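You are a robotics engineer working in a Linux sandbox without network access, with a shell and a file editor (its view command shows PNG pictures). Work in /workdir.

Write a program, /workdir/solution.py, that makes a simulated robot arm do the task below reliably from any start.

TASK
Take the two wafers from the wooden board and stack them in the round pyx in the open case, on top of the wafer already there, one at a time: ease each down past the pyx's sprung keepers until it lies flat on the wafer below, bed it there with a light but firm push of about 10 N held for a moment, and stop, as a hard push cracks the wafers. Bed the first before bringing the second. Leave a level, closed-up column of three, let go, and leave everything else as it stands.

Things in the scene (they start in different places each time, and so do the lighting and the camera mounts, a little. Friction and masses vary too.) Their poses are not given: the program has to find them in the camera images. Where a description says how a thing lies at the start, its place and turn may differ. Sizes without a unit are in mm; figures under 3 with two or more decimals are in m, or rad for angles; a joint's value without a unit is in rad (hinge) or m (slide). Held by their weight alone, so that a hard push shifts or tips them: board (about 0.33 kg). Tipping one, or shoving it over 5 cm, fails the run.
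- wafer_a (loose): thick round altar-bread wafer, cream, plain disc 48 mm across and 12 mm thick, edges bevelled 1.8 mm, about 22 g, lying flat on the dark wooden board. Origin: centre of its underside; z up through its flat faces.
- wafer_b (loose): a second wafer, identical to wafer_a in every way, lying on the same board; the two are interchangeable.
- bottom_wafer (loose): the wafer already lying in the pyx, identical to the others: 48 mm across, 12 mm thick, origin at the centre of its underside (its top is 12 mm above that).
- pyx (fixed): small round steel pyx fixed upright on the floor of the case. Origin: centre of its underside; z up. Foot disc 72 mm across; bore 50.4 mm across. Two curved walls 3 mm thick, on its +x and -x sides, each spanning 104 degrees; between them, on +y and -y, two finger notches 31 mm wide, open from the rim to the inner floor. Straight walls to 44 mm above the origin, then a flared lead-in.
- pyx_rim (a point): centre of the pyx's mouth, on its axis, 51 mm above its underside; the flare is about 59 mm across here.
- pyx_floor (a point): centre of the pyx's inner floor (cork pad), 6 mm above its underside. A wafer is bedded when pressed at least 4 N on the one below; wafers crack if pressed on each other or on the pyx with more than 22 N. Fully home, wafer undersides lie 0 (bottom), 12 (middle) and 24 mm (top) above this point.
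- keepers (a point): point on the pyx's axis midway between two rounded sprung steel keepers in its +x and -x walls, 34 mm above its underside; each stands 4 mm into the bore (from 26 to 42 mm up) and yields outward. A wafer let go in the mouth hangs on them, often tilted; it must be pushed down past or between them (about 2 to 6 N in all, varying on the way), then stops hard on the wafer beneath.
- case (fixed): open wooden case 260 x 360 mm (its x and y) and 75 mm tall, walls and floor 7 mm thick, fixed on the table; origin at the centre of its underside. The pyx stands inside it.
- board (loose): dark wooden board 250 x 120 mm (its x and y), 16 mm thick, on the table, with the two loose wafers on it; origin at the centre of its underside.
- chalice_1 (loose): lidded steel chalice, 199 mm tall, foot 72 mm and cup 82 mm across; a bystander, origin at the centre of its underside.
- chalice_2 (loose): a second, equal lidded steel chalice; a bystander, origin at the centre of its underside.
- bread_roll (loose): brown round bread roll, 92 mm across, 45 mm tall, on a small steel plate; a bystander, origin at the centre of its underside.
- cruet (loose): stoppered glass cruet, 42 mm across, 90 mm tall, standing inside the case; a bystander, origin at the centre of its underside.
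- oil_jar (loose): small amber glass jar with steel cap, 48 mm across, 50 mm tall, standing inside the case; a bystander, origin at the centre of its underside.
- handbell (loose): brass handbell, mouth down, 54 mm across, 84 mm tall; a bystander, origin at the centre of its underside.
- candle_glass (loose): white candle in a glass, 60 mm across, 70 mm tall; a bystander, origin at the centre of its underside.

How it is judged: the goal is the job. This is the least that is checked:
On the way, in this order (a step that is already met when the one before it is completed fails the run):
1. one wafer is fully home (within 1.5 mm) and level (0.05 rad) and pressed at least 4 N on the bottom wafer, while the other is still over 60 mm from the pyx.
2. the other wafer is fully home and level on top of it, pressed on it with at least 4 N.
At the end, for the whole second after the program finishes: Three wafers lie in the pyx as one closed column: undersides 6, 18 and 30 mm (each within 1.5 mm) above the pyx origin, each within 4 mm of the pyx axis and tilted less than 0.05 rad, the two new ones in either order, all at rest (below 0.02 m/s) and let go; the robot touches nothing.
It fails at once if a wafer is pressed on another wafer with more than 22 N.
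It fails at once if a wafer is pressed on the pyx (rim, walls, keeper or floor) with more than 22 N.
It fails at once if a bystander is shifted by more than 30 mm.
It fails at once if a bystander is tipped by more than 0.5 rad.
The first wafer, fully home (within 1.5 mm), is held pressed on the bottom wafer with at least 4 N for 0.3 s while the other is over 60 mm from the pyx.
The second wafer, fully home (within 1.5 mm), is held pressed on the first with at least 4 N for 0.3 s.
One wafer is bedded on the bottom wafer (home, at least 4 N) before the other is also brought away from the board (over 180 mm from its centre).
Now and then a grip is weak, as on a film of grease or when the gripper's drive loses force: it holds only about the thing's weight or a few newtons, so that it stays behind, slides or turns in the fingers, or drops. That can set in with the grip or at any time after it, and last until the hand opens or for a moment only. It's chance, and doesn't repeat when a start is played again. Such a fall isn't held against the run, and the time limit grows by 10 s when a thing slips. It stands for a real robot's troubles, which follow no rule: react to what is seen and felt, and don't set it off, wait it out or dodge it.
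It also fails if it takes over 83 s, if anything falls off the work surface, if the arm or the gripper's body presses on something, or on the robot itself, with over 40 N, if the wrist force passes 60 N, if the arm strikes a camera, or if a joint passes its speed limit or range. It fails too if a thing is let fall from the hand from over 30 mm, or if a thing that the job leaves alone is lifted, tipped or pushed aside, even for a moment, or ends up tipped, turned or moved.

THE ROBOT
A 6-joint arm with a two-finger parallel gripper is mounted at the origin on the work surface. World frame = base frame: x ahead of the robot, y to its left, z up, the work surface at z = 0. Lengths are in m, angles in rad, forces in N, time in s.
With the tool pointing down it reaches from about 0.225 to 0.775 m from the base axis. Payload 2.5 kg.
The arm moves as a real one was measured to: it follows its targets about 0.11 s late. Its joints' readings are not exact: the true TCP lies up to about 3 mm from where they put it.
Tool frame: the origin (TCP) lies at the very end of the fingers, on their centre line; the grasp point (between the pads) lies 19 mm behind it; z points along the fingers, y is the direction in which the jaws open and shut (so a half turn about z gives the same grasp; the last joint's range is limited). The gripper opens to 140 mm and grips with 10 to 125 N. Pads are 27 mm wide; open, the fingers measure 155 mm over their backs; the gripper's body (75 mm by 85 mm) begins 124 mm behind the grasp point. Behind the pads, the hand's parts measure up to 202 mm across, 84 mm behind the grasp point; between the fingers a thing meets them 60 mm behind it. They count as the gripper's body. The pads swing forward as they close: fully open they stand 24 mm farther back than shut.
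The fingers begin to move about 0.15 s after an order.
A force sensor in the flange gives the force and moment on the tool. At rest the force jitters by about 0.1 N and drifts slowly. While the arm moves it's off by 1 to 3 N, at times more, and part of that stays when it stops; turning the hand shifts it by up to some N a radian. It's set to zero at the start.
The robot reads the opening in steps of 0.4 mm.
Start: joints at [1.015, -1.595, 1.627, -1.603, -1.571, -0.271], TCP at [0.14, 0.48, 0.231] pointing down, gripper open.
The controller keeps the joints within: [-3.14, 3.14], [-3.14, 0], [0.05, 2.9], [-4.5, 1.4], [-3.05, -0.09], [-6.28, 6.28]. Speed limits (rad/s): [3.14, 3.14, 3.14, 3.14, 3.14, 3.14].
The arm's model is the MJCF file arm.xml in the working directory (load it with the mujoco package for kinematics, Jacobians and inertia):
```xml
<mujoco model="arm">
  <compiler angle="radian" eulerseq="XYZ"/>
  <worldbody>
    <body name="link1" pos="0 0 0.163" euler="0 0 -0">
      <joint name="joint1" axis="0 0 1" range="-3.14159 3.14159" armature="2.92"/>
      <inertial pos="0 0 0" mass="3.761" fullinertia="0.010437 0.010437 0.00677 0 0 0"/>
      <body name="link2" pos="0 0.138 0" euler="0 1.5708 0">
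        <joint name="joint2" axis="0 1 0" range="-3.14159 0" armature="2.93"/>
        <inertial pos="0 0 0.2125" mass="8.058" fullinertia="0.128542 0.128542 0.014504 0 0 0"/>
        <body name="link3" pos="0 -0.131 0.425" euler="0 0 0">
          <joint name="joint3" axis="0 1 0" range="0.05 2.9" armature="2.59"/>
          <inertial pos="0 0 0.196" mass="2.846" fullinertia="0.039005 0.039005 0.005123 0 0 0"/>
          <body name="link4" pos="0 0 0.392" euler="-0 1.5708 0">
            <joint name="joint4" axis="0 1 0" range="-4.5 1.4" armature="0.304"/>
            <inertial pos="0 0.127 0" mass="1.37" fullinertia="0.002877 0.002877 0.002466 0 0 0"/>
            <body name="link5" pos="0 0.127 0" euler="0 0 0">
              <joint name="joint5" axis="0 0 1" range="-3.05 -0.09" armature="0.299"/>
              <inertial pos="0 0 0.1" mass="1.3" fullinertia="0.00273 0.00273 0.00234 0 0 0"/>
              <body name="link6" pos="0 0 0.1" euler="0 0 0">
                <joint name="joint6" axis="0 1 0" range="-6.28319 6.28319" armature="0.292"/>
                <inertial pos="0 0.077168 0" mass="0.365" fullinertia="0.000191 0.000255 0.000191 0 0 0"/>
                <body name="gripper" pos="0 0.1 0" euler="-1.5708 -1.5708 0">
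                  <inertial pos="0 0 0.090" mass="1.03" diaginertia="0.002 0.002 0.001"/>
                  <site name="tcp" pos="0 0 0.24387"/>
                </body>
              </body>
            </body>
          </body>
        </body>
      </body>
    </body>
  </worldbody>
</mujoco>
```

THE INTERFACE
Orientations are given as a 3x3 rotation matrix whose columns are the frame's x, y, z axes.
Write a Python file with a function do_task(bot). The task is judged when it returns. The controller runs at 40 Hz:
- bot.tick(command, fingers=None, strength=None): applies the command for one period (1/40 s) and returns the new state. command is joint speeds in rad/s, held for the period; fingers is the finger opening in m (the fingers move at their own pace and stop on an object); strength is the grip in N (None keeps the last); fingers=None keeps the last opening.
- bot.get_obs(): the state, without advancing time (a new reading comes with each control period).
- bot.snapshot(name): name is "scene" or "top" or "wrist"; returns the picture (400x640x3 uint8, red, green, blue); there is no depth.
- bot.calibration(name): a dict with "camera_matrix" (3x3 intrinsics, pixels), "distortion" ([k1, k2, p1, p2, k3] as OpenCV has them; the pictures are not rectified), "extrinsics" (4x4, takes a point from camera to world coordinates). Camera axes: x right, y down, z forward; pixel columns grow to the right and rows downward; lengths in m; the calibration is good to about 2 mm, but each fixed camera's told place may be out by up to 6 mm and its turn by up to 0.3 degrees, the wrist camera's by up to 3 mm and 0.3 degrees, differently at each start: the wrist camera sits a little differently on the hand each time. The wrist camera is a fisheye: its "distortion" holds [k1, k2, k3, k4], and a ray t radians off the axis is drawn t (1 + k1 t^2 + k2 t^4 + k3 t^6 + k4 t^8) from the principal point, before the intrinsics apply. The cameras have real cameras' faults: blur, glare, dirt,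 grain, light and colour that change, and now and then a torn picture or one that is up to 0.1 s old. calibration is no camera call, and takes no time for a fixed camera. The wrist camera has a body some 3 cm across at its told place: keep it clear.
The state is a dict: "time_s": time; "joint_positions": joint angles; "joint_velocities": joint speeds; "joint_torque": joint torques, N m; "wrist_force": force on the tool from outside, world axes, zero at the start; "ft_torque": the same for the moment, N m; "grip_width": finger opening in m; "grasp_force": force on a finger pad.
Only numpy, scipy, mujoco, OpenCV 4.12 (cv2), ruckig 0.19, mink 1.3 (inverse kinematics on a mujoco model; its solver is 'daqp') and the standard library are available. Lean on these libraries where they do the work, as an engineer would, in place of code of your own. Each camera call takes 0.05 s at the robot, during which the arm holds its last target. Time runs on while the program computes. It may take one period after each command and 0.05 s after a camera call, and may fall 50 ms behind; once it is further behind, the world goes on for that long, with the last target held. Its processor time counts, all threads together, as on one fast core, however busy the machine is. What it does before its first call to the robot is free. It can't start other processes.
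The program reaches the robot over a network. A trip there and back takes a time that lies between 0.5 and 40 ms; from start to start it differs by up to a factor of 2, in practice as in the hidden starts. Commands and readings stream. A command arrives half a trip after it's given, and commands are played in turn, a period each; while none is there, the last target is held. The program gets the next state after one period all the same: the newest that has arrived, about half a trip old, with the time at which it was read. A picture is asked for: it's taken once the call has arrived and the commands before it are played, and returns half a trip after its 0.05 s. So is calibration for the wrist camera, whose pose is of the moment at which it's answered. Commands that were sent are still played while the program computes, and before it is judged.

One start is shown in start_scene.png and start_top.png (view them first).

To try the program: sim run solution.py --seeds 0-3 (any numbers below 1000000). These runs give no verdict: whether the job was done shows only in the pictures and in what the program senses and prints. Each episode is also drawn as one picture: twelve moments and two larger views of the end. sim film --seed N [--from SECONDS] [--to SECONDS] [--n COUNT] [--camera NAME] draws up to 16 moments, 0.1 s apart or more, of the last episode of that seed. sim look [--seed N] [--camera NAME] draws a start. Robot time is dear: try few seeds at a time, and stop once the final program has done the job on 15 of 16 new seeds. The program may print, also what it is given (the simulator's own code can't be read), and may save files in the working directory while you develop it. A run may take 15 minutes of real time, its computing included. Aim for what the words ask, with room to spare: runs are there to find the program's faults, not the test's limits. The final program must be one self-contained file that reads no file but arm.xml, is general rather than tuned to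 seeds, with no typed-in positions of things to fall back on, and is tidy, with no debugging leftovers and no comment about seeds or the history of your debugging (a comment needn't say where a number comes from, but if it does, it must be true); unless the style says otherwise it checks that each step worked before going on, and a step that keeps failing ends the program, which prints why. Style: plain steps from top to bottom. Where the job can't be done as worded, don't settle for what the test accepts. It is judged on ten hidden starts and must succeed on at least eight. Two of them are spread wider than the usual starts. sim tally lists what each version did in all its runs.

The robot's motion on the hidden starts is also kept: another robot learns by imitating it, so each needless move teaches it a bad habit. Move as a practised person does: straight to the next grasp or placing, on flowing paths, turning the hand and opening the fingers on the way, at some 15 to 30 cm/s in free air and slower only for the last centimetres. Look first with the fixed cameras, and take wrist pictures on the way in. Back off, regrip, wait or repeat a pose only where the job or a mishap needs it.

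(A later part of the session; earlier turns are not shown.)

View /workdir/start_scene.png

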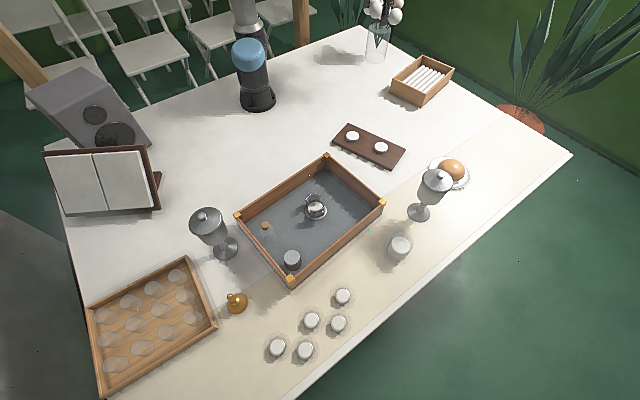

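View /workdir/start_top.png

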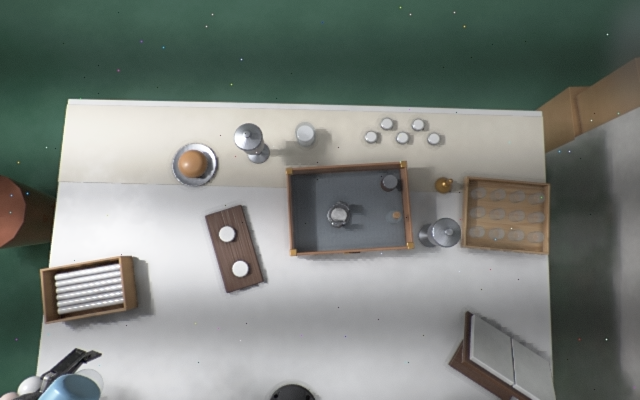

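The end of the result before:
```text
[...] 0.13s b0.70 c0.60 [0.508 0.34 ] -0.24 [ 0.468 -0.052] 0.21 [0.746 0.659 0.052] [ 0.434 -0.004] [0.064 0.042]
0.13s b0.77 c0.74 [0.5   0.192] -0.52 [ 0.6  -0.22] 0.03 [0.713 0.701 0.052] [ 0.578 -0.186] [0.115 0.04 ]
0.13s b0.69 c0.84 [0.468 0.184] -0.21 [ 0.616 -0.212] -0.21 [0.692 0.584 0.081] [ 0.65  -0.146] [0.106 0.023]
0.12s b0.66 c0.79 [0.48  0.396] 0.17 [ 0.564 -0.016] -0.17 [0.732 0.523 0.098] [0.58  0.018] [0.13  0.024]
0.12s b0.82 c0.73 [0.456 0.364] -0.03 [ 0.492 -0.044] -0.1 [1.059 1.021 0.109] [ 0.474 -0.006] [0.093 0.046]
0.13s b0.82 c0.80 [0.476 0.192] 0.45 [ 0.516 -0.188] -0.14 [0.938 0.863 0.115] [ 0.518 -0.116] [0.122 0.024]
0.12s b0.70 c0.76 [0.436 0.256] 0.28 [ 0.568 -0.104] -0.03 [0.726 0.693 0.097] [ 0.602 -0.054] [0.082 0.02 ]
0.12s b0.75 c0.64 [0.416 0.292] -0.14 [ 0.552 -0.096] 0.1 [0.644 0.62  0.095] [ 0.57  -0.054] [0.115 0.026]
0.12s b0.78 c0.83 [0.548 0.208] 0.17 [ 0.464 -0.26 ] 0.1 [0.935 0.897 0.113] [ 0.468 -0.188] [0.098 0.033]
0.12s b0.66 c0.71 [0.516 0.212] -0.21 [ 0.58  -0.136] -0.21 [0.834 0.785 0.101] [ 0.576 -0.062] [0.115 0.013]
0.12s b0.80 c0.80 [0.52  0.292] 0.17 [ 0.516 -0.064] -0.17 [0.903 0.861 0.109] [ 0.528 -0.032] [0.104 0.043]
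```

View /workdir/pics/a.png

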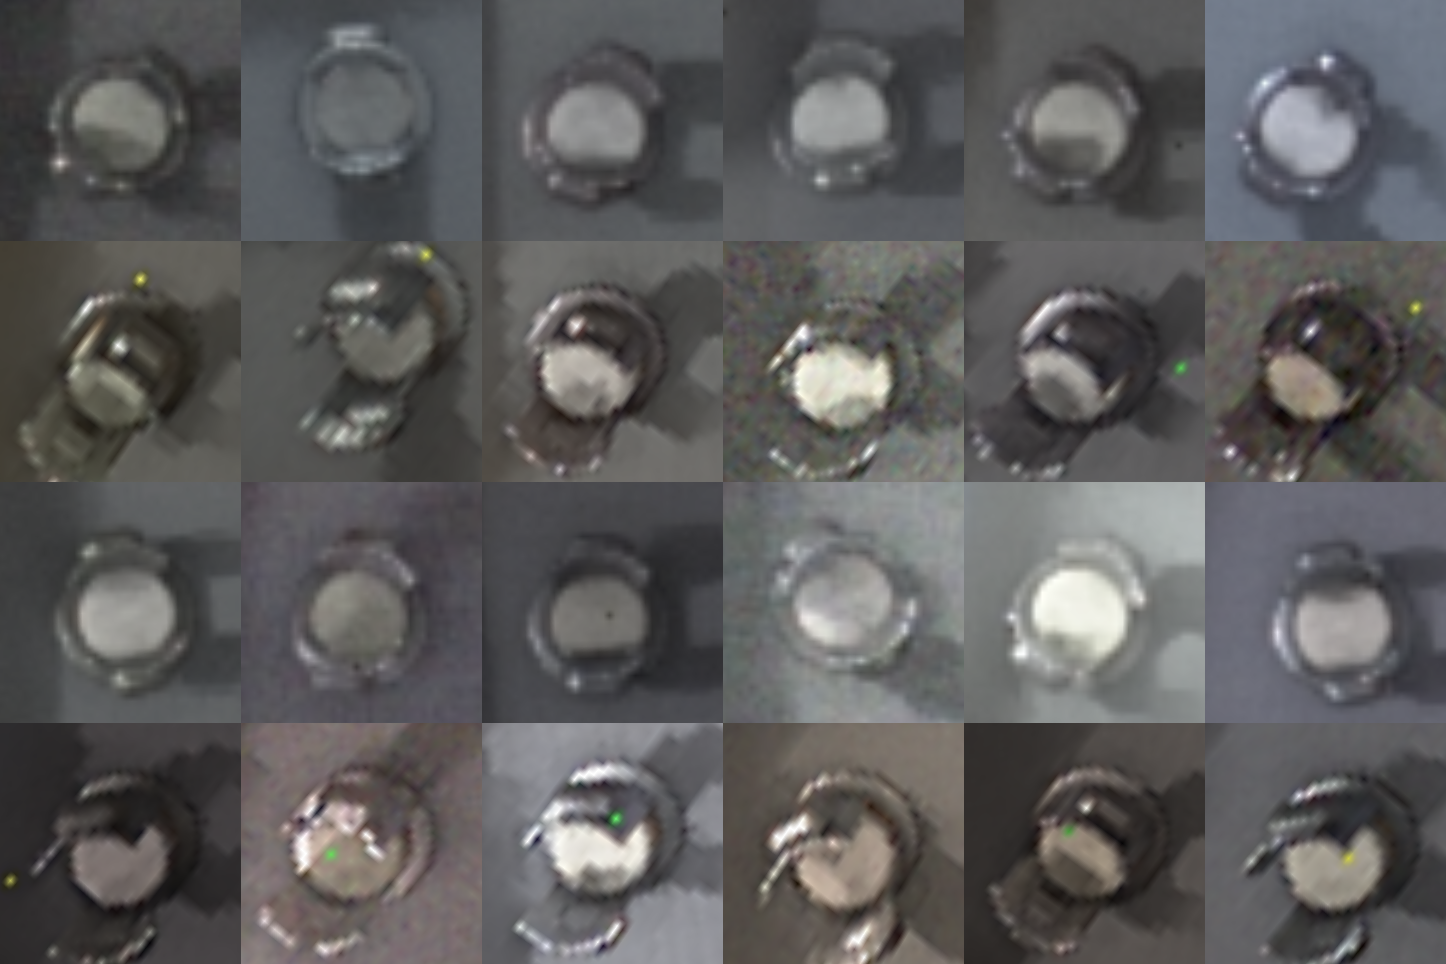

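```bash
cd /workdir; cat > dev/p2_arm.py <<'E'


# ---------------------------------------------------------------- arm

TOOL_DOWN = np.diag([1.0, -1.0, -1.0])


class Arm:
    """Moves the downward-pointing tool in (x, y, z, yaw) as a sum of smooth, overlapping strokes."""

    def __init__(self, bot):
        self.bot = bot
        self.model = mujoco.MjModel.from_xml_path("arm.xml")
        self.data = mujoco.MjData(self.model)
        self.obs = bot.get_obs()
        self.target = mink.Configuration(self.model)
        self.target.update(np.array(self.obs["joint_positions"], float))
        self.task = mink.FrameTask("tcp", "site", position_cost=1.0, orientation_cost=1.0)
        tool = self.tool_frame()
        self.mount = np.linalg.inv(tool) @ bot.calibration("wrist")["extrinsics"]
        self.goal = np.append(tool[:3, 3], np.arctan2(tool[1, 0], tool[0, 0]))
        self.pose = self.goal.copy()
        self.strokes = []
        self.clock = 0.0
        self.opening, self.strength = None, None

    def tool_frame(self):
        self.data.qpos[:] = self.obs["joint_positions"]
        mujoco.mj_kinematics(self.model, self.data)
        frame = np.eye(4)
        frame[:3, :3] = self.data.site("tcp").xmat.reshape(3, 3)
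        frame[:3, 3] = self.data.site("tcp").xpos
        return frame

    def head_for(self, goal, speed=0.28, accel=0.9):
        shift = np.asarray(goal, float) - self.goal
        length = max(np.linalg.norm(shift[:3]), 0.2 * abs(shift[3]))
        if length < 1e-6:
            return
        request, profile = InputParameter(1), Trajectory(1)
        request.current_position, request.target_position = [0.0], [length]
        request.max_velocity, request.max_acceleration, request.max_jerk = [speed], [accel], [8 * accel]
        Ruckig(1).calculate(request, profile)
        self.strokes.append((self.clock, profile, shift / length, length))
        self.goal = self.goal + shift

    def time_left(self):
        return max([start + profile.duration - self.clock for start, profile, _, _ in self.strokes], default=0.0)

    def step(self):
        self.clock += DT
        self.strokes = [s for s in self.strokes if self.clock < s[0] + s[1].duration]
        self.pose = self.goal.copy()
        for start, profile, direction, length in self.strokes:
            self.pose -= direction * (length - profile.at_time(self.clock - start)[0][0])
        rotation = mink.SO3.from_matrix(turn(self.pose[3]) @ TOOL_DOWN)
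        self.task.set_target(mink.SE3.from_rotation_and_translation(rotation, self.pose[:3]))
        speeds = mink.solve_ik(self.target, [self.task], DT, "daqp", damping=1e-9)
        speeds /= max(1.0, np.abs(speeds).max() / 2.5)
        self.target.integrate_inplace(speeds, DT)
        self.obs = self.bot.tick(speeds, self.opening, self.strength)

    def run(self, until_left=0.0):
        while self.time_left() > until_left:
            self.step()

    def wait(self, seconds):
        for _ in range(round(seconds / DT)):
            self.step()
E
cat > dev/logger.py <<'E'


import pickle as _pk, time as _t, os as _os, traceback as _tb
class _Log:
    def __init__(s,b): s.b=b; s.ticks=[]; s.pics=[]; s.cals=[]; s.notes=[]
    def tick(s,c,fingers=None,strength=None):
        o=s.b.tick(c,fingers,strength); s.ticks.append((np.array(c),fingers,strength,o)); return o
    def get_obs(s): return s.b.get_obs()
    def snapshot(s,n):
        o0=s.b.get_obs(); im=s.b.snapshot(n); s.pics.append((n,im,o0,s.b.get_obs(),len(s.ticks))); return im
    def calibration(s,n):
        c=s.b.calibration(n); s.cals.append((n,c,s.b.get_obs())); return c
_do=do_task
def do_task(bot):
    np.set_printoptions(precision=4,suppress=True,linewidth=200)
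    L=_Log(bot)
    try: _do(L)
    except Exception: print(_tb.format_exc())
    tag="%s_%d"%(_TAG,int(L.pics[0][1].sum())%10000)
    _pk.dump(dict(ticks=L.ticks,pics=L.pics,cals=L.cals,notes=L.notes),open("/workdir/data/%s.pkl"%tag,"wb")); print("log",tag)
E
cat > dev/probe1_body.py <<'E'

def do_task(bot):
    arm=Arm(bot)
    print(arm.mount, arm.goal)
    V=[View(bot.snapshot(n),bot.calibration(n)) for n in("top","scene")]
    sb,b=find_box(V,BOARD_SIZE,BOARD_H,[(0,1,1),(-0.025,-0.005,-1)])
    sc,c=find_box(V,CASE_SIZE,CASE_H,[(-0.002,0.010,1),(-0.03,-0.01,-0.5),(0.04,1,-0.5)])
    w,_=find_wafers(V,b); p=find_pyx(V,c)[0]
    w=min((x[1] for x in w),key=lambda x:x[0])
    yaw=0 if arm.mount[0,3]>0 else np.pi*np.sign(arm.goal[3])
    def pic():
        arm.run(); arm.wait(0.3); bot.snapshot("wrist"); cal=bot.calibration("wrist")
        print(arm.goal, (np.linalg.inv(arm.tool_frame())@cal["extrinsics"])[:3,3], arm.tool_frame()[:3,3]-arm.goal[:3], arm.obs["wrist_force"],arm.obs["grip_width"])
    arm.opening=0.075; arm.strength=40
    arm.head_for([*w,0.09,yaw]); pic()
    arm.head_for([*w,0.021,yaw],0.12); pic()
    arm.opening=0.0; arm.wait(0.7); pic()
    arm.head_for([*w,0.12,yaw]); pic()
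    d=(w-p)/np.linalg.norm(w-p)
    arm.head_for([*(p+0.07*d),0.11,yaw]); pic()
    arm.head_for([*(p+[-0.04,0.02]),0.10,yaw]); pic()
    arm.head_for([*(p+[-0.03,0]),0.08,yaw]); pic()
    arm.head_for([*p,0.075,yaw]); pic()
E
(cat dev/p1_head.py dev/p2_arm.py dev/probe1_body.py; echo '_TAG="p1"'; cat dev/logger.py) > dev/probe1.py; sim run dev/probe1.py --seeds 1-4
```

```text
seed 1: ran (11.89 s, 0.15 s of it while the program computed)
  peaks (forces smoothed over 0.04 s; joint_speed as a share of its limit): {'wrist_N': 5.11, 'joint_speed': 0.19}
  printed:
    [[-0.0004 -0.9732 -0.2298  0.0759]
     [ 1.     -0.0006  0.0008  0.0094]
     [-0.0009 -0.2298  0.9732 -0.2231]
     [ 0.      0.      0.      1.    ]] [0.1405 0.4799 0.2312 1.286 ]
    [0.498 0.36  0.09  0.   ] [ 0.0759  0.0094 -0.2231] [-0. -0. -0.] [-4.3975  0.6977 -0.5655] 0.0748
    [0.498 0.36  0.021 0.   ] [ 0.0759  0.0094 -0.2231] [-0. -0. -0.] [-4.4434  0.7692  0.4614] 0.0748
    [0.498 0.36  0.021 0.   ] [ 0.0759  0.0095 -0.2231] [0.0002 0.0001 0.0004] [-5.5603  0.7243  4.8415] 0.044000000000000004
    [0.498 0.36  0.12  0.   ] [ 0.0759  0.0095 -0.2231] [-0.  0. -0.] [-4.8516  0.1978 -0.2221] 0.044000000000000004
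    [0.4461 0.0649 0.11   0.    ] [ 0.0759  0.0094 -0.2231] [-0.  0. -0.] [-4.6137  1.019  -0.0681] 0.044000000000000004
    [0.394 0.016 0.1   0.   ] [ 0.0759  0.0094 -0.2231] [-0.  0. -0.] [-4.5725  0.7382  0.0077] 0.044000000000000004
    [ 0.404 -0.004  0.08   0.   ] [ 0.0759  0.0095 -0.2231] [-0.  0. -0.] [-4.734   0.2647  0.336 ] 0.044000000000000004
    [ 0.434 -0.004  0.075  0.   ] [ 0.0759  0.0095 -0.2231] [-0.  0. -0.] [-4.2074  0.2597 -0.2709] 0.044000000000000004
    log p1_9377
seed 2: ran (11.64 s, 0.15 s of it while the program computed)
  peaks (forces smoothed over 0.04 s; joint_speed as a share of its limit): {'wrist_N': 6.64, 'joint_speed': 0.2}
  printed:
    [[-0.0004 -0.9732 -0.2298  0.0759]
     [ 1.     -0.0006  0.0008  0.0095]
     [-0.0009 -0.2298  0.9732 -0.2231]
     [ 0.      0.      0.      1.    ]] [0.1405 0.4799 0.2312 1.286 ]
    [0.456 0.218 0.09  0.   ] [ 0.0759  0.0095 -0.2231] [-0. -0. -0.] [-1.6483 -0.815   0.0115] 0.0748
    [0.456 0.218 0.021 0.   ] [ 0.0759  0.0094 -0.2231] [-0. -0. -0.] [-1.4313 -1.5423  0.7849] 0.0748
    [0.456 0.218 0.021 0.   ] [ 0.0759  0.0094 -0.2231] [0.0002 0.0001 0.0003] [-2.8716 -1.6219  6.7866] 0.044000000000000004
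    [0.456 0.218 0.12  0.   ] [ 0.0759  0.0095 -0.2231] [-0. -0. -0.] [-1.4785 -1.1999  0.1653] 0.044000000000000004
    [0.459 0.01  0.11  0.   ] [ 0.0759  0.0094 -0.2231] [-0. -0. -0.] [-1.9876 -0.3959 -0.3945] 0.044000000000000004
    [ 0.42 -0.04  0.1   0.  ] [ 0.0759  0.0094 -0.223 ] [-0. -0.  0.] [-1.3384 -0.7059 -0.1229] 0.044000000000000004
    [ 0.43 -0.06  0.08  0.  ] [ 0.0759  0.0094 -0.2231] [-0.  0. -0.] [-1.9476 -1.6018 -0.4155] 0.044000000000000004
    [ 0.46  -0.06   0.075  0.   ] [ 0.0759  0.0095 -0.2231] [-0.  0. -0.] [-1.5888 -1.2227 -0.8577] 0.044000000000000004
    log p1_5963
seed 3: ran (12.09 s, 0.15 s of it while the program computed)
  peaks (forces smoothed over 0.04 s; joint_speed as a share of its limit): {'wrist_N': 6.87, 'joint_speed': 0.2}
  printed:
    [[-0.0004 -0.9732 -0.2298  0.0759]
     [ 1.     -0.0006  0.0008  0.0095]
     [-0.0009 -0.2298  0.9732 -0.2231]
     [ 0.      0.      0.      1.    ]] [0.1405 0.4799 0.2312 1.286 ]
    [0.44  0.236 0.09  0.   ] [ 0.0759  0.0095 -0.2231] [-0. -0. -0.] [-0.3445 -1.3705 -0.7571] 0.0748
    [0.44  0.236 0.021 0.   ] [ 0.0759  0.0095 -0.2231] [-0. -0.  0.] [ 0.0087 -2.0367 -0.5791] 0.0748
    [0.44  0.236 0.021 0.   ] [ 0.0759  0.0095 -0.2231] [0.0003 0.0001 0.0004] [-2.2904 -2.207   6.0645] 0.044000000000000004
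    [0.44  0.236 0.12  0.   ] [ 0.0759  0.0095 -0.2231] [-0. -0. -0.] [ 0.8811 -1.3649 -1.3792] 0.044000000000000004
    [ 0.5562 -0.1195  0.11    0.    ] [ 0.0759  0.0095 -0.2231] [-0.  0. -0.] [ 0.0727 -1.4802 -1.4115] 0.044000000000000004
    [ 0.538 -0.166  0.1    0.   ] [ 0.0759  0.0094 -0.2231] [-0. -0. -0.] [ 0.1384 -0.9793 -1.0134] 0.044000000000000004
    [ 0.548 -0.186  0.08   0.   ] [ 0.0759  0.0095 -0.2231] [-0.  0. -0.] [-0.3444 -1.3884 -0.8164] 0.044000000000000004
    [ 0.578 -0.186  0.075  0.   ] [ 0.0759  0.0094 -0.2231] [-0.  0. -0.] [-0.2482 -1.4716 -0.9326] 0.044000000000000004
    log p1_8183
seed 4: ran (11.7 s, 0.16 s of it while the program computed)
  peaks (forces smoothed over 0.04 s; joint_speed as a share of its limit): {'wrist_N': 5.86, 'joint_speed': 0.21}
  printed:
    [[-0.0004 -0.9732 -0.2298  0.0759]
     [ 1.     -0.0006  0.0008  0.0095]
     [-0.0009 -0.2298  0.9732 -0.2231]
     [ 0.      0.      0.      1.    ]] [0.1405 0.4799 0.2312 1.286 ]
    [0.452 0.38  0.09  0.   ] [ 0.0759  0.0094 -0.2231] [ 0. -0. -0.] [0.3648 3.844  0.258 ] 0.0748
    [0.452 0.38  0.021 0.   ] [ 0.0759  0.0094 -0.2231] [-0. -0. -0.] [1.5042 3.732  0.5695] 0.0748
    [0.452 0.38  0.021 0.   ] [ 0.0759  0.0095 -0.2231] [0.0002 0.0001 0.0004] [0.0155 3.3597 5.9099] 0.044000000000000004
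    [0.452 0.38  0.12  0.   ] [ 0.0759  0.0095 -0.2231] [-0. -0. -0.] [ 0.9924  3.9021 -0.8141] 0.0436
    [0.5567 0.084  0.11   0.    ] [ 0.0759  0.0094 -0.2231] [-0. -0. -0.] [ 0.6831  4.0564 -0.6631] 0.0436
    [0.54  0.038 0.1   0.   ] [ 0.0759  0.0094 -0.2231] [-0. -0. -0.] [ 0.9686  4.2425 -0.5334] 0.0436
    [0.55  0.018 0.08  0.   ] [ 0.0759  0.0094 -0.2231] [-0. -0. -0.] [0.3546 3.8193 0.1269] 0.0436
    [0.58  0.018 0.075 0.   ] [ 0.0759  0.0094 -0.2231] [-0. -0. -0.] [ 0.3579  3.9486 -0.225 ] 0.0436
    log p1_5041
seed 1 drawn, picture: /workdir/pics/film_16_1.png
seed 2 drawn, picture: /workdir/pics/film_16_2.png
seed 3 drawn, picture: /workdir/pics/film_16_3.png
seed 4 drawn, picture: /workdir/pics/film_16_4.png
4 run
```

```bash
cd /workdir; cat > dev/sheet.py <<'E'
import pickle,sys,cv2,numpy as np
d=pickle.load(open(sys.argv[1],"rb"))
t=[p[1] for p in d["pics"] if p[0]=="wrist"]
while len(t)%3: t.append(t[0]*0)
cv2.imwrite("pics/a.png",np.vstack([np.hstack(t[i:i+3]) for i in range(0,len(t),3)])[...,::-1])
E
python dev/sheet.py data/p1_8183.pkl
python - <<'E'
import pickle,glob,cv2,numpy as np
rows=[]
for f in sorted(glob.glob("data/p1_*")):
    d=pickle.load(open(f,"rb")); t=[p[1] for p in d["pics"] if p[0]=="wrist"]
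    c=[(470,170),(400,130),(355,150),(340,190)]
    rows.append(np.hstack([cv2.resize(t[4+i][max(0,y-100):max(0,y-100)+200,x-120:x+120],None,fx=2,fy=2,interpolation=cv2.INTER_CUBIC) for i,(x,y) in enumerate(c)]))
cv2.imwrite("pics/b.png",np.vstack(rows)[...,::-1])
E
```

View /workdir/pics/a.png

View /workdir/pics/b.png

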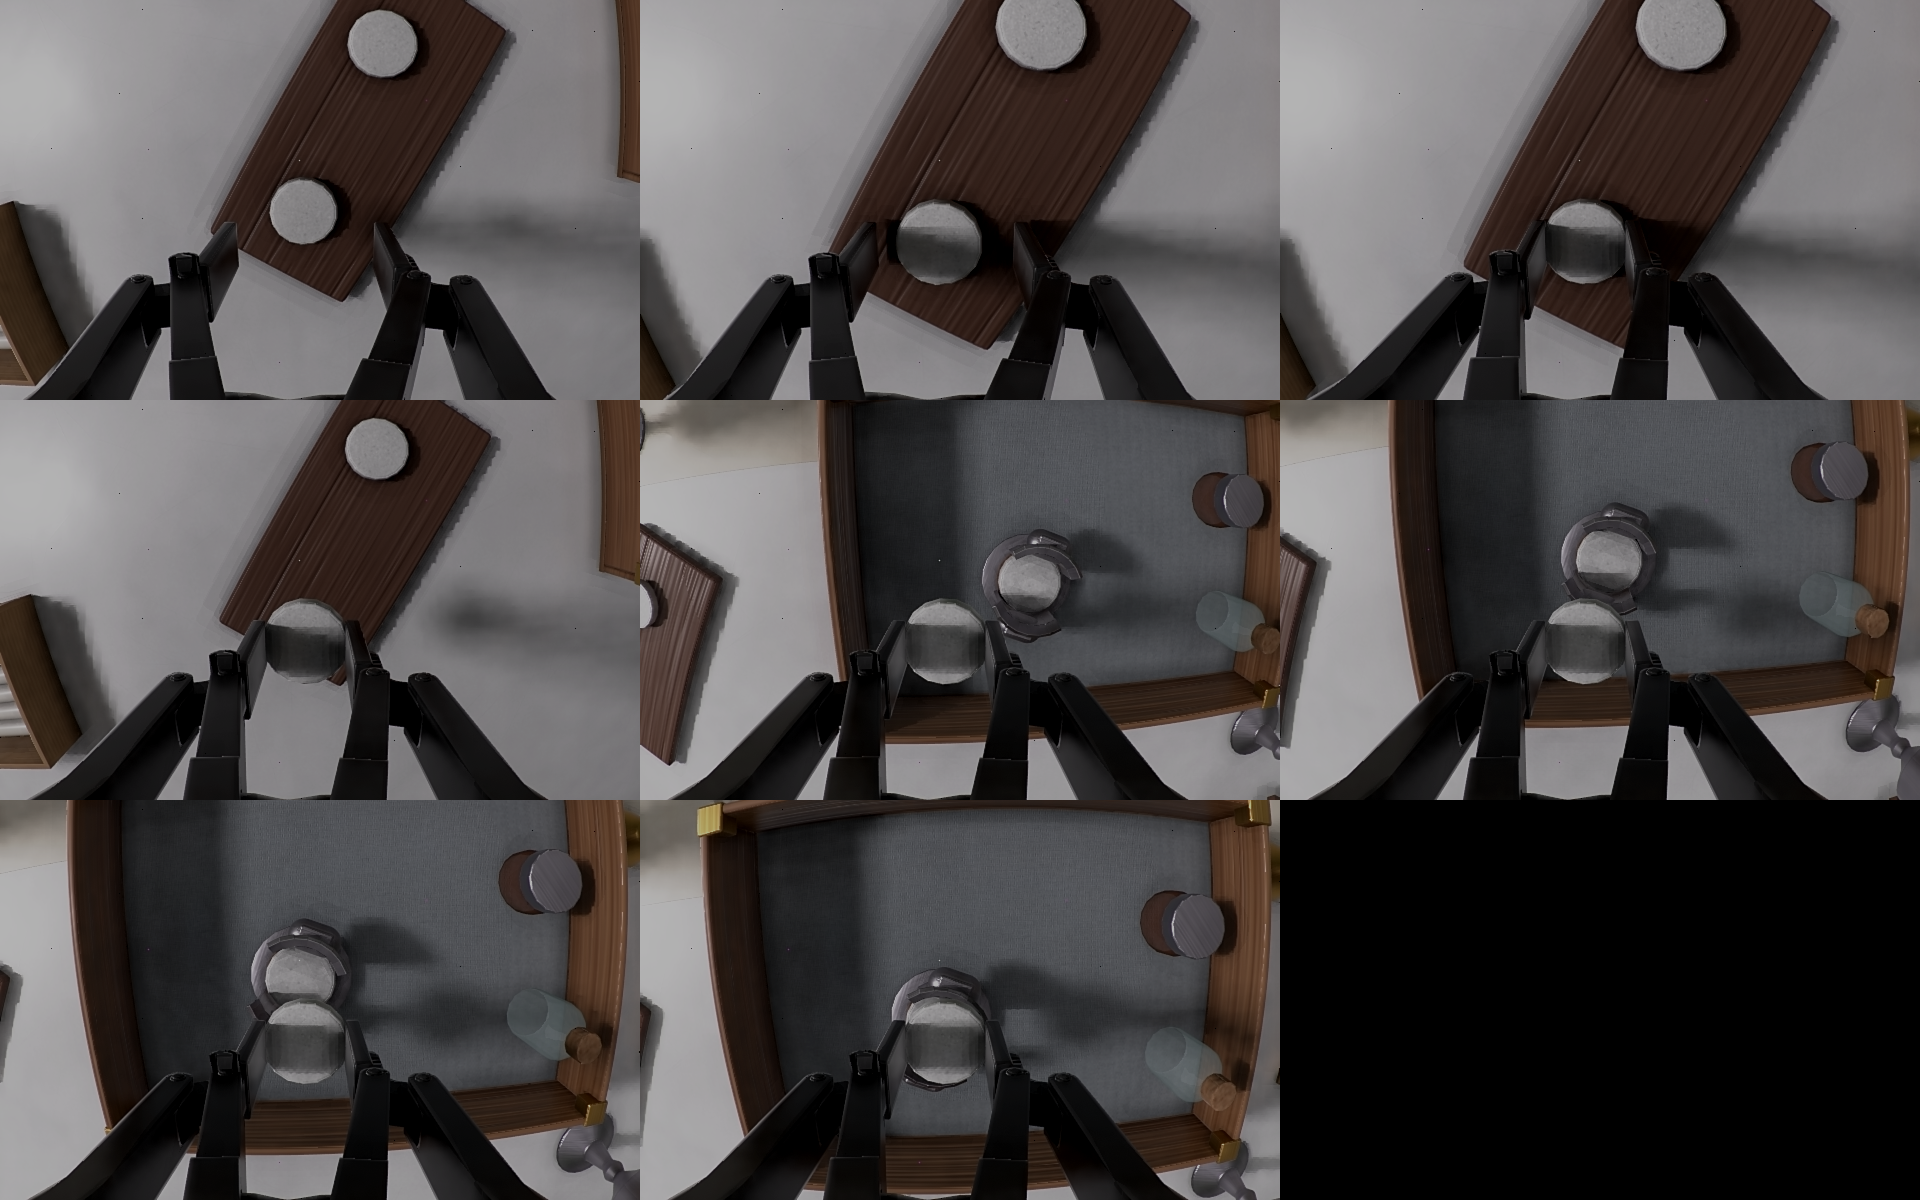

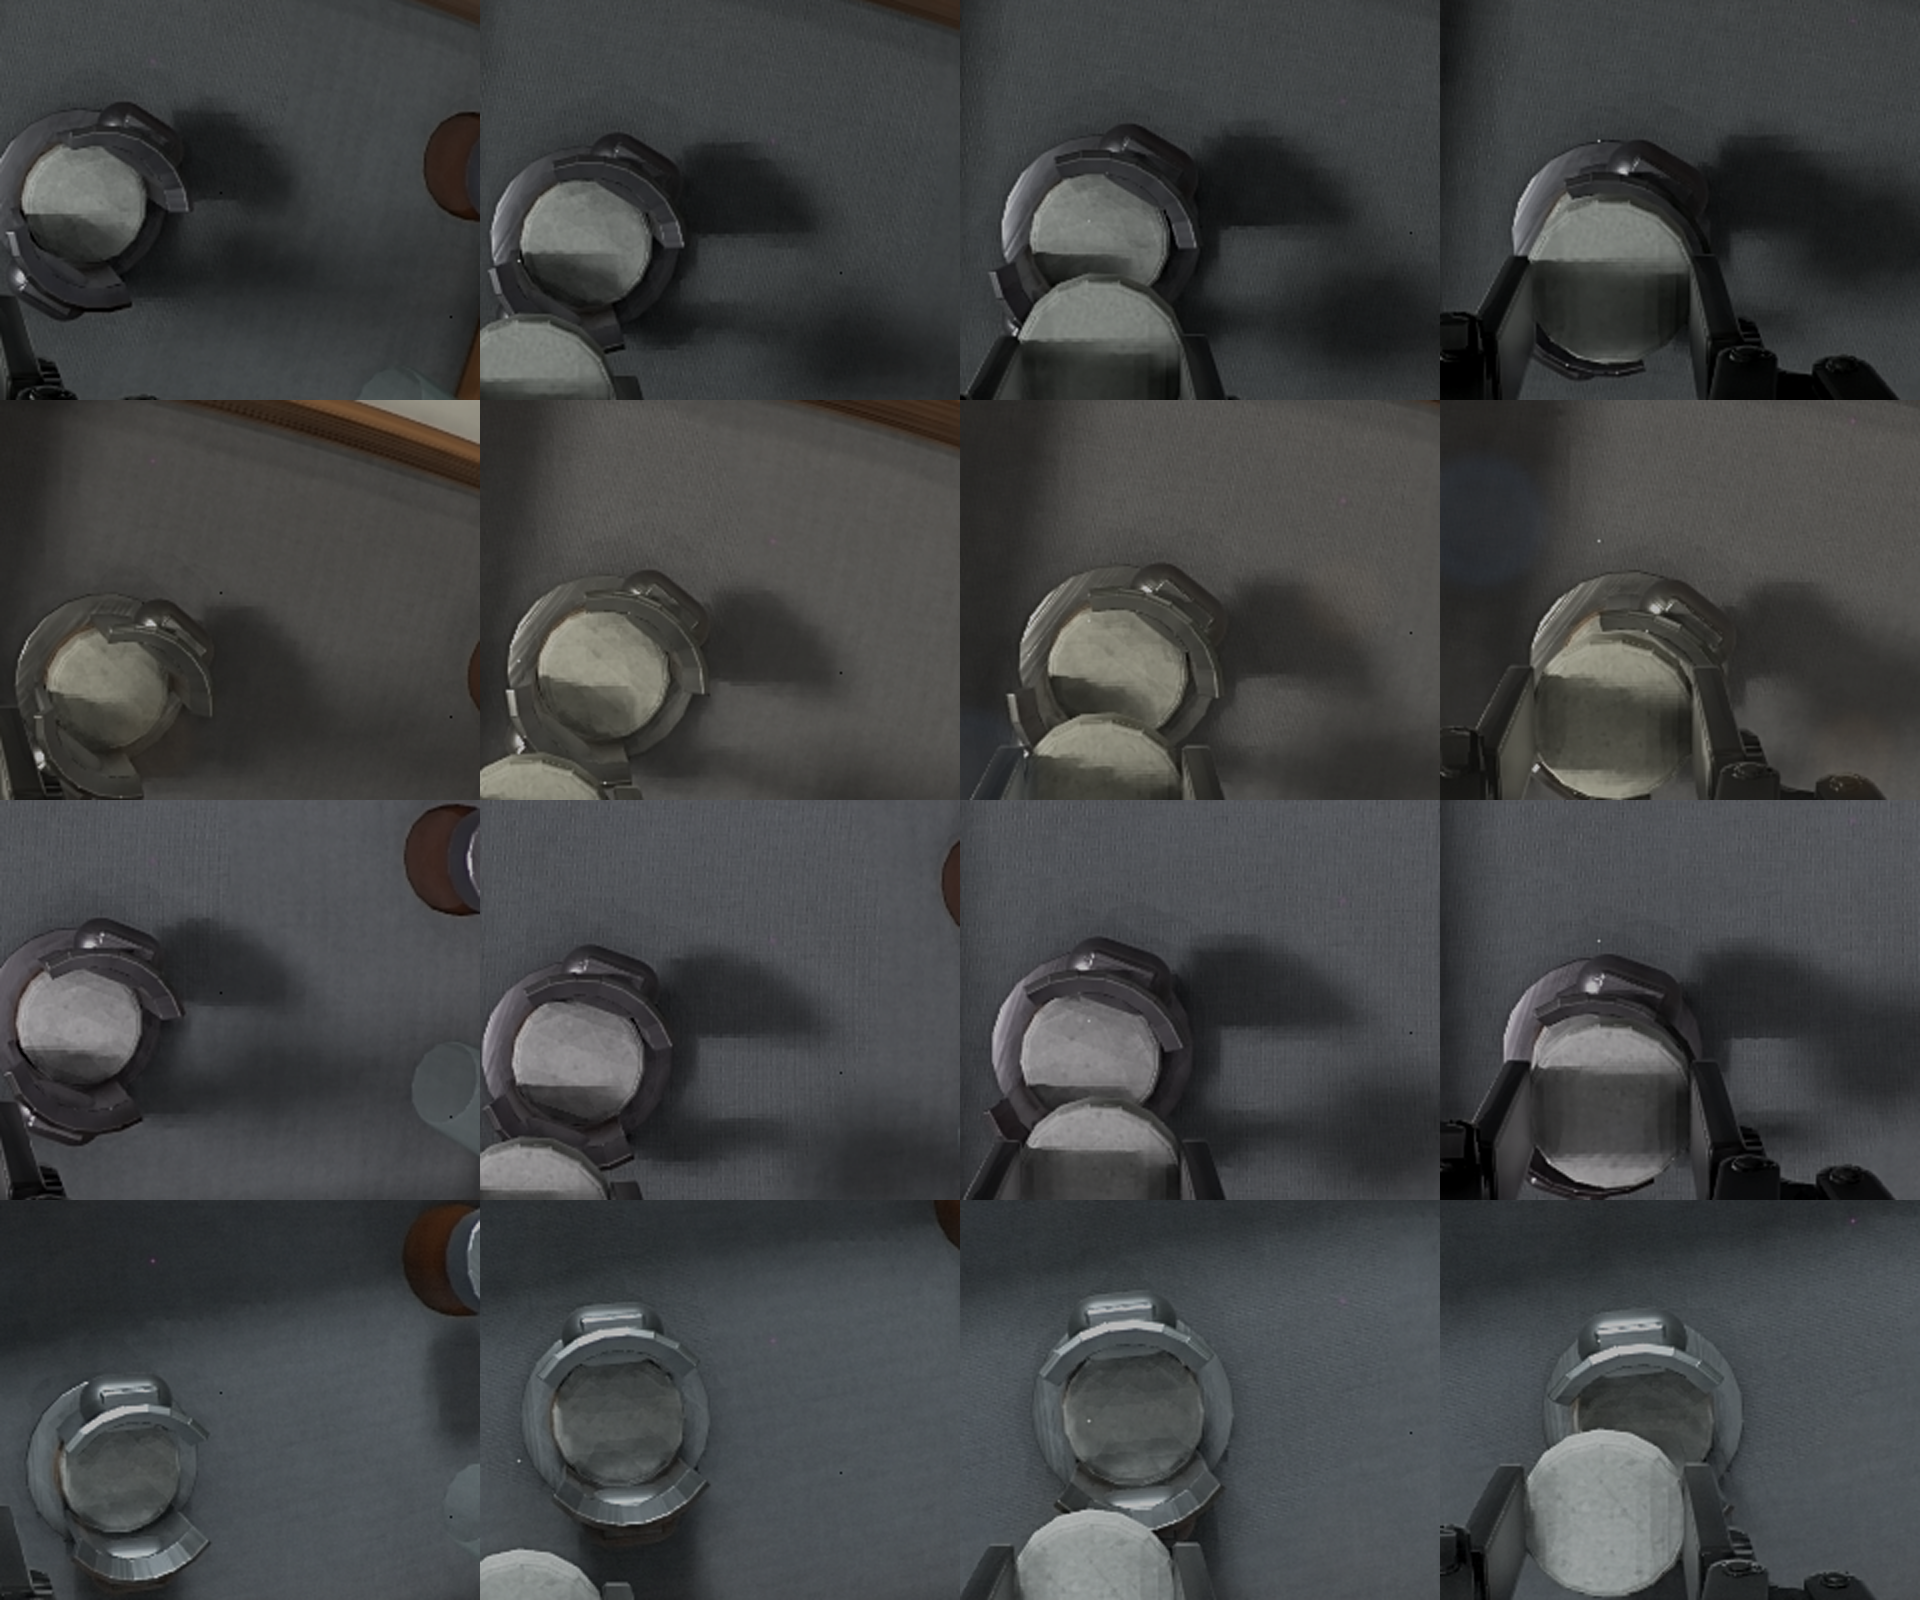

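```bash
cd /workdir; python -c "import matplotlib" ; cat > dev/common.py <<'E'
import pickle,glob,numpy as np,mujoco,cv2
np.set_printoptions(precision=4,suppress=True,linewidth=200)
_m=mujoco.MjModel.from_xml_path("/workdir/arm.xml"); _d=mujoco.MjData(_m)
def fk(q):
    _d.qpos[:]=q; mujoco.mj_kinematics(_m,_d); T=np.eye(4); T[:3,:3]=_d.site("tcp").xmat.reshape(3,3); T[:3,3]=_d.site("tcp").xpos; return T
def load(f): return pickle.load(open(f,"rb"))
def wviews(d,View):
    c=[c for c in d["cals"] if c[0]=="wrist"][0]; M=np.linalg.inv(fk(c[2]["joint_positions"]))@c[1]["extrinsics"]
    out=[]
    for p in d["pics"]:
        if p[0]=="wrist":
            T=fk(p[3]["joint_positions"]); v=View(p[1],dict(c[1],extrinsics=T@M),True); v.tool=T; v.t=p[3]["time_s"]; out.append(v)
    return out
E
cat > dev/t2.py <<'E'
exec(open("dev/p1_head.py").read()); exec(open("dev/common.py").read())
d=load("data/p1_8183.pkl"); q=d["cals"][0][2]["joint_positions"].copy()
for i,(c,f,s,o) in enumerate(d["ticks"][:190]):
    q=q+c*DT
    if i>55 and i%2==0: print(i,"%.3f"%o["time_s"],fk(q)[:3,3]*1e3,(fk(o["joint_positions"])[:3,3]-fk(q)[:3,3])*1e3,o["wrist_force"].round(1),round(o["grip_width"],4),round(o["grasp_force"],1))
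print([(p[2]["time_s"],p[3]["time_s"]) for p in d["pics"]])
t=[]
for f in sorted(glob.glob("data/p1_*")):
    v=wviews(load(f),View); p=v[-1].tool[:2,3]
    g=Grid(p,0.05,0.0002)
    t.append(np.vstack([np.clip(v[5].plan(g,z)*1.8,0,255).transpose(1,0,2)[::-1,::-1] for z in (0.058,0.011)]))
cv2.imwrite("pics/a.png",np.hstack(t)[...,::-1].astype("u1"))
E
python dev/t2.py
```

View /workdir/pics/a.png

```text
56 1.675 [386.6256 279.481  115.1623] [-21.0355  17.5706  10.0823] [ 0.5 -1.6  0. ] 0.0748 0.0
58 1.725 [396.8227 271.1792 110.3547] [-21.0264  17.5747  10.1001] [ 1.6 -2.3  1. ] 0.0748 0.0
60 1.775 [406.8638 263.0033 105.6205] [-20.8998  17.4428  10.0121] [ 0.3 -1.9 -0.3] 0.0748 0.0
62 1.825 [416.1652 255.4265 101.235 ] [-20.0837  16.7589   9.6087] [-0.1 -1.5 -0.2] 0.0748 0.0
64 1.875 [424.0988 248.9612  97.4949] [-18.2302  15.2065   8.7127] [ 1.2 -2.  -2.2] 0.0748 0.0
66 1.925 [430.3996 243.8256  94.5248] [-15.5647  12.9397   7.392 ] [ 1.1 -2.6 -1.4] 0.0748 0.0
68 1.975 [435.0625 240.0249  92.327 ] [-12.4841  10.3059   5.8623] [ 1.2 -2.9 -0.6] 0.0748 0.0
70 2.025 [438.0875 237.559   90.9013] [-9.2159  7.533   4.2666] [-0.  -1.8 -0.9] 0.0748 0.0
72 2.075 [439.5551 236.3625  90.2097] [-5.9679  4.7925  2.6753] [ 0.3 -1.4 -1. ] 0.0748 0.0
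74 2.125 [439.9767 236.0189  90.011 ] [-3.2295  2.4988  1.3527] [ 0.4 -2.5 -0.9] 0.0748 0.0
76 2.175 [440. 236.  90.] [-1.4569  1.0362  0.5664] [-0.1 -2.  -1.3] 0.0748 0.0
78 2.225 [440. 236.  90.] [-0.6     0.3579  0.1614] [-0.1 -1.3 -0.9] 0.0748 0.0
80 2.275 [440. 236.  90.] [-0.2389  0.103   0.0172] [-0.1 -1.  -0.8] 0.0748 0.0
82 2.325 [440. 236.  90.] [-0.0975  0.0207 -0.0155] [-0.7 -1.2 -0.6] 0.0748 0.0
84 2.375 [440. 236.  90.] [-0.0277 -0.0067 -0.0081] [-0.5 -1.2 -0.7] 0.0748 0.0
86 2.425 [440. 236.  90.] [-0.0096 -0.0128 -0.0148] [-0.3 -1.  -0.6] 0.0748 0.0
88 2.475 [440. 236.  90.] [-0.0047 -0.0117 -0.0079] [-0.3 -1.4 -0.8] 0.0748 0.0
90 2.575 [440.   236.    89.85] [-0.0043 -0.0031  0.139 ] [-0.7 -1.3 -0.6] 0.0748 0.0
92 2.625 [439.9994 235.9999  88.8002] [ 0.0215 -0.0058  1.1417] [-0.2 -1.1 -0.7] 0.0748 0.0
94 2.675 [439.9963 235.9992  85.9753] [0.0756 0.0063 3.5479] [-0.7 -1.3 -0.7] 0.0748 0.0
96 2.725 [439.9915 235.9981  81.2642] [0.1592 0.0411 6.8733] [ 0.1 -1.4 -0.2] 0.0748 0.0
98 2.775 [439.9885 235.9974  75.5026] [0.2344 0.058  9.7552] [ 0.7 -1.9  0.7] 0.0748 0.0
100 2.825 [439.9882 235.9973  69.5035] [ 0.257   0.0529 11.3984] [ 0.2 -1.3  0.4] 0.0748 0.0
102 2.875 [439.9881 235.9973  63.5035] [ 0.2078  0.0461 12.1203] [ 0.1 -2.8 -0.2] 0.0748 0.0
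104 2.925 [439.9881 235.9973  57.5036] [ 0.1466  0.0281 12.3662] [-0.  -1.9 -1.2] 0.0748 0.0
106 2.975 [439.9881 235.9973  51.5036] [ 0.1086  0.0298 12.457 ] [ 0.3 -2.  -1.2] 0.0748 0.0
108 3.025 [439.9881 235.9973  45.5037] [ 0.0953  0.015  12.4787] [ 0.3 -2.2 -0.6] 0.0748 0.0
110 3.075 [439.9881 235.9973  39.5037] [ 0.0921  0.0159 12.4924] [-1.1 -2.3 -0.1] 0.0748 0.0
112 3.125 [439.9882 235.9974  33.5224] [ 0.0866  0.0071 12.4663] [-0.9 -1.5 -0.6] 0.0748 0.0
114 3.175 [439.9907 235.9979  28.0091] [ 0.0618  0.0134 11.9856] [ 0.1 -0.5 -0.8] 0.0748 0.0
116 3.225 [439.9954 235.999   23.8452] [ 0.0333 -0.0032 10.3364] [ 0.2 -2.8 -0.7] 0.0748 0.0
118 3.275 [439.9991 235.9998  21.6947] [-0.0774 -0.0297  7.2874] [-0.2 -0.8 -1.7] 0.0748 0.0
120 3.325 [440.     236.      21.0445] [-0.1972 -0.0625  4.0227] [-0.3 -2.1 -1.3] 0.0748 0.0
122 3.375 [440. 236.  21.] [-0.1483 -0.0676  1.8252] [ 0.  -1.9 -1.4] 0.0748 0.0
124 3.425 [440. 236.  21.] [-0.1718 -0.0669  0.6475] [-0.4 -1.8 -1.2] 0.0748 0.0
126 3.475 [440. 236.  21.] [-0.1161 -0.0401  0.2057] [ 0.3 -1.6 -0.8] 0.0748 0.0
128 3.525 [440. 236.  21.] [-0.0706 -0.0282  0.0537] [ 0.1 -2.2 -0.7] 0.0748 0.0
130 3.575 [440. 236.  21.] [-0.032  -0.0178  0.0122] [-0.1 -2.  -0.4] 0.0748 0.0
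132 3.625 [440. 236.  21.] [-0.0077 -0.0082 -0.0003] [-0.  -1.9 -0.7] 0.0748 0.0
134 3.675 [440. 236.  21.] [-0.0032 -0.0071  0.0001] [ 0.  -2.  -0.6] 0.0748 0.0
136 3.783 [440. 236.  21.] [ 0.0089 -0.0044  0.0037] [-0.3 -2.  -0.3] 0.0748 0.0
138 3.833 [440. 236.  21.] [-0.0057 -0.0119 -0.0019] [-0.  -1.9 -0.5] 0.0748 0.0
140 3.883 [440. 236.  21.] [-0.0062 -0.0061 -0.0065] [ 0.1 -1.9 -0.6] 0.0748 0.0
142 3.933 [440. 236.  21.] [ 0.0073 -0.009  -0.0002] [ 0.  -1.8 -0.5] 0.0652 0.0
144 3.983 [440. 236.  21.] [-0.0013  0.0102 -0.0014] [-0.4 -0.4 -0.3] 0.0528 0.0
146 4.033 [440. 236.  21.] [0.2274 0.0378 0.2794] [-1.3 -1.8  6.7] 0.044 39.0
148 4.083 [440. 236.  21.] [0.2445 0.0662 0.3554] [-2.3 -2.2  6.1] 0.044 39.0
150 4.133 [440. 236.  21.] [0.2534 0.0639 0.3578] [-2.  -2.3  6. ] 0.044 39.0
152 4.183 [440. 236.  21.] [0.2501 0.0632 0.3643] [-2.2 -2.   5.7] 0.044 39.0
154 4.233 [440. 236.  21.] [0.2504 0.0616 0.3585] [-2.2 -2.2  6.2] 0.044 39.0
156 4.283 [440. 236.  21.] [0.2501 0.0632 0.3643] [-2.3 -1.8  6.1] 0.044 39.0
158 4.333 [440. 236.  21.] [0.2501 0.0632 0.3643] [-2.4 -2.1  5.9] 0.044 39.0
160 4.383 [440. 236.  21.] [0.2558 0.0687 0.3694] [-2.  -2.2  5.9] 0.044 39.0
162 4.433 [440. 236.  21.] [0.2436 0.066  0.3573] [-2.1 -2.4  6. ] 0.044 39.0
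164 4.483 [440. 236.  21.] [0.2492 0.0672 0.3643] [-2.  -2.1  6. ] 0.044 39.0
166 4.533 [440. 236.  21.] [0.2492 0.0672 0.3643] [-2.3 -2.3  6.1] 0.044 39.0
168 4.583 [440. 236.  21.] [0.2497 0.0614 0.3688] [-2.2 -2.3  6.1] 0.044 39.0
170 4.633 [440. 236.  21.] [0.2509 0.0676 0.37  ] [-2.2 -2.2  5.8] 0.044 39.0
172 4.683 [440. 236.  21.] [0.2417 0.0698 0.3592] [-1.9 -2.   6.1] 0.044 39.0
174 4.733 [440. 236.  21.] [0.2567 0.0647 0.3694] [-2.3 -2.2  6.1] 0.044 39.0
176 4.833 [440.   236.    21.15] [0.2469 0.0667 0.2188] [-2.  -2.2  5.7] 0.044 39.0
178 4.883 [439.9994 235.9999  22.2002] [ 0.2361  0.0584 -0.7957] [-1.1 -2.1  3.1] 0.044 39.2
180 4.933 [439.9962 235.9992  25.0324] [ 0.036   0.0017 -3.3905] [-0.4 -1.9 -1.8] 0.044 39.5
182 4.983 [439.9895 235.9977  30.0971] [-0.1714 -0.0508 -7.2072] [-1.  -1.5 -2.8] 0.044 39.5
184 5.033 [439.9795 235.9954  37.4127] [ -0.2799  -0.081  -11.5873] [ 0.7 -1.7 -3.3] 0.044 39.5
186 5.083 [439.9664 235.9925  46.9605] [ -0.3089  -0.0934 -16.1541] [ 0.8 -2.4 -2.3] 0.044 39.5
188 5.133 [439.9552 235.9899  58.2887] [ -0.2938  -0.09   -20.352 ] [ 0.9 -1.8 -3. ] 0.044 39.5
[(0.0, 0.05), (0.05, 0.1), (2.475, 2.525), (3.675, 3.7333), (4.7333, 4.7833), (5.8833, 5.9333), (8.0083, 8.0583), (8.9833, 9.0333), (9.8583, 9.9167), (10.7417, 10.7917)]
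Traceback (most recent call last):
  File "<string>", line 1, in <module>
    import matplotlib
ModuleNotFoundError: No module named 'matplotlib'
```

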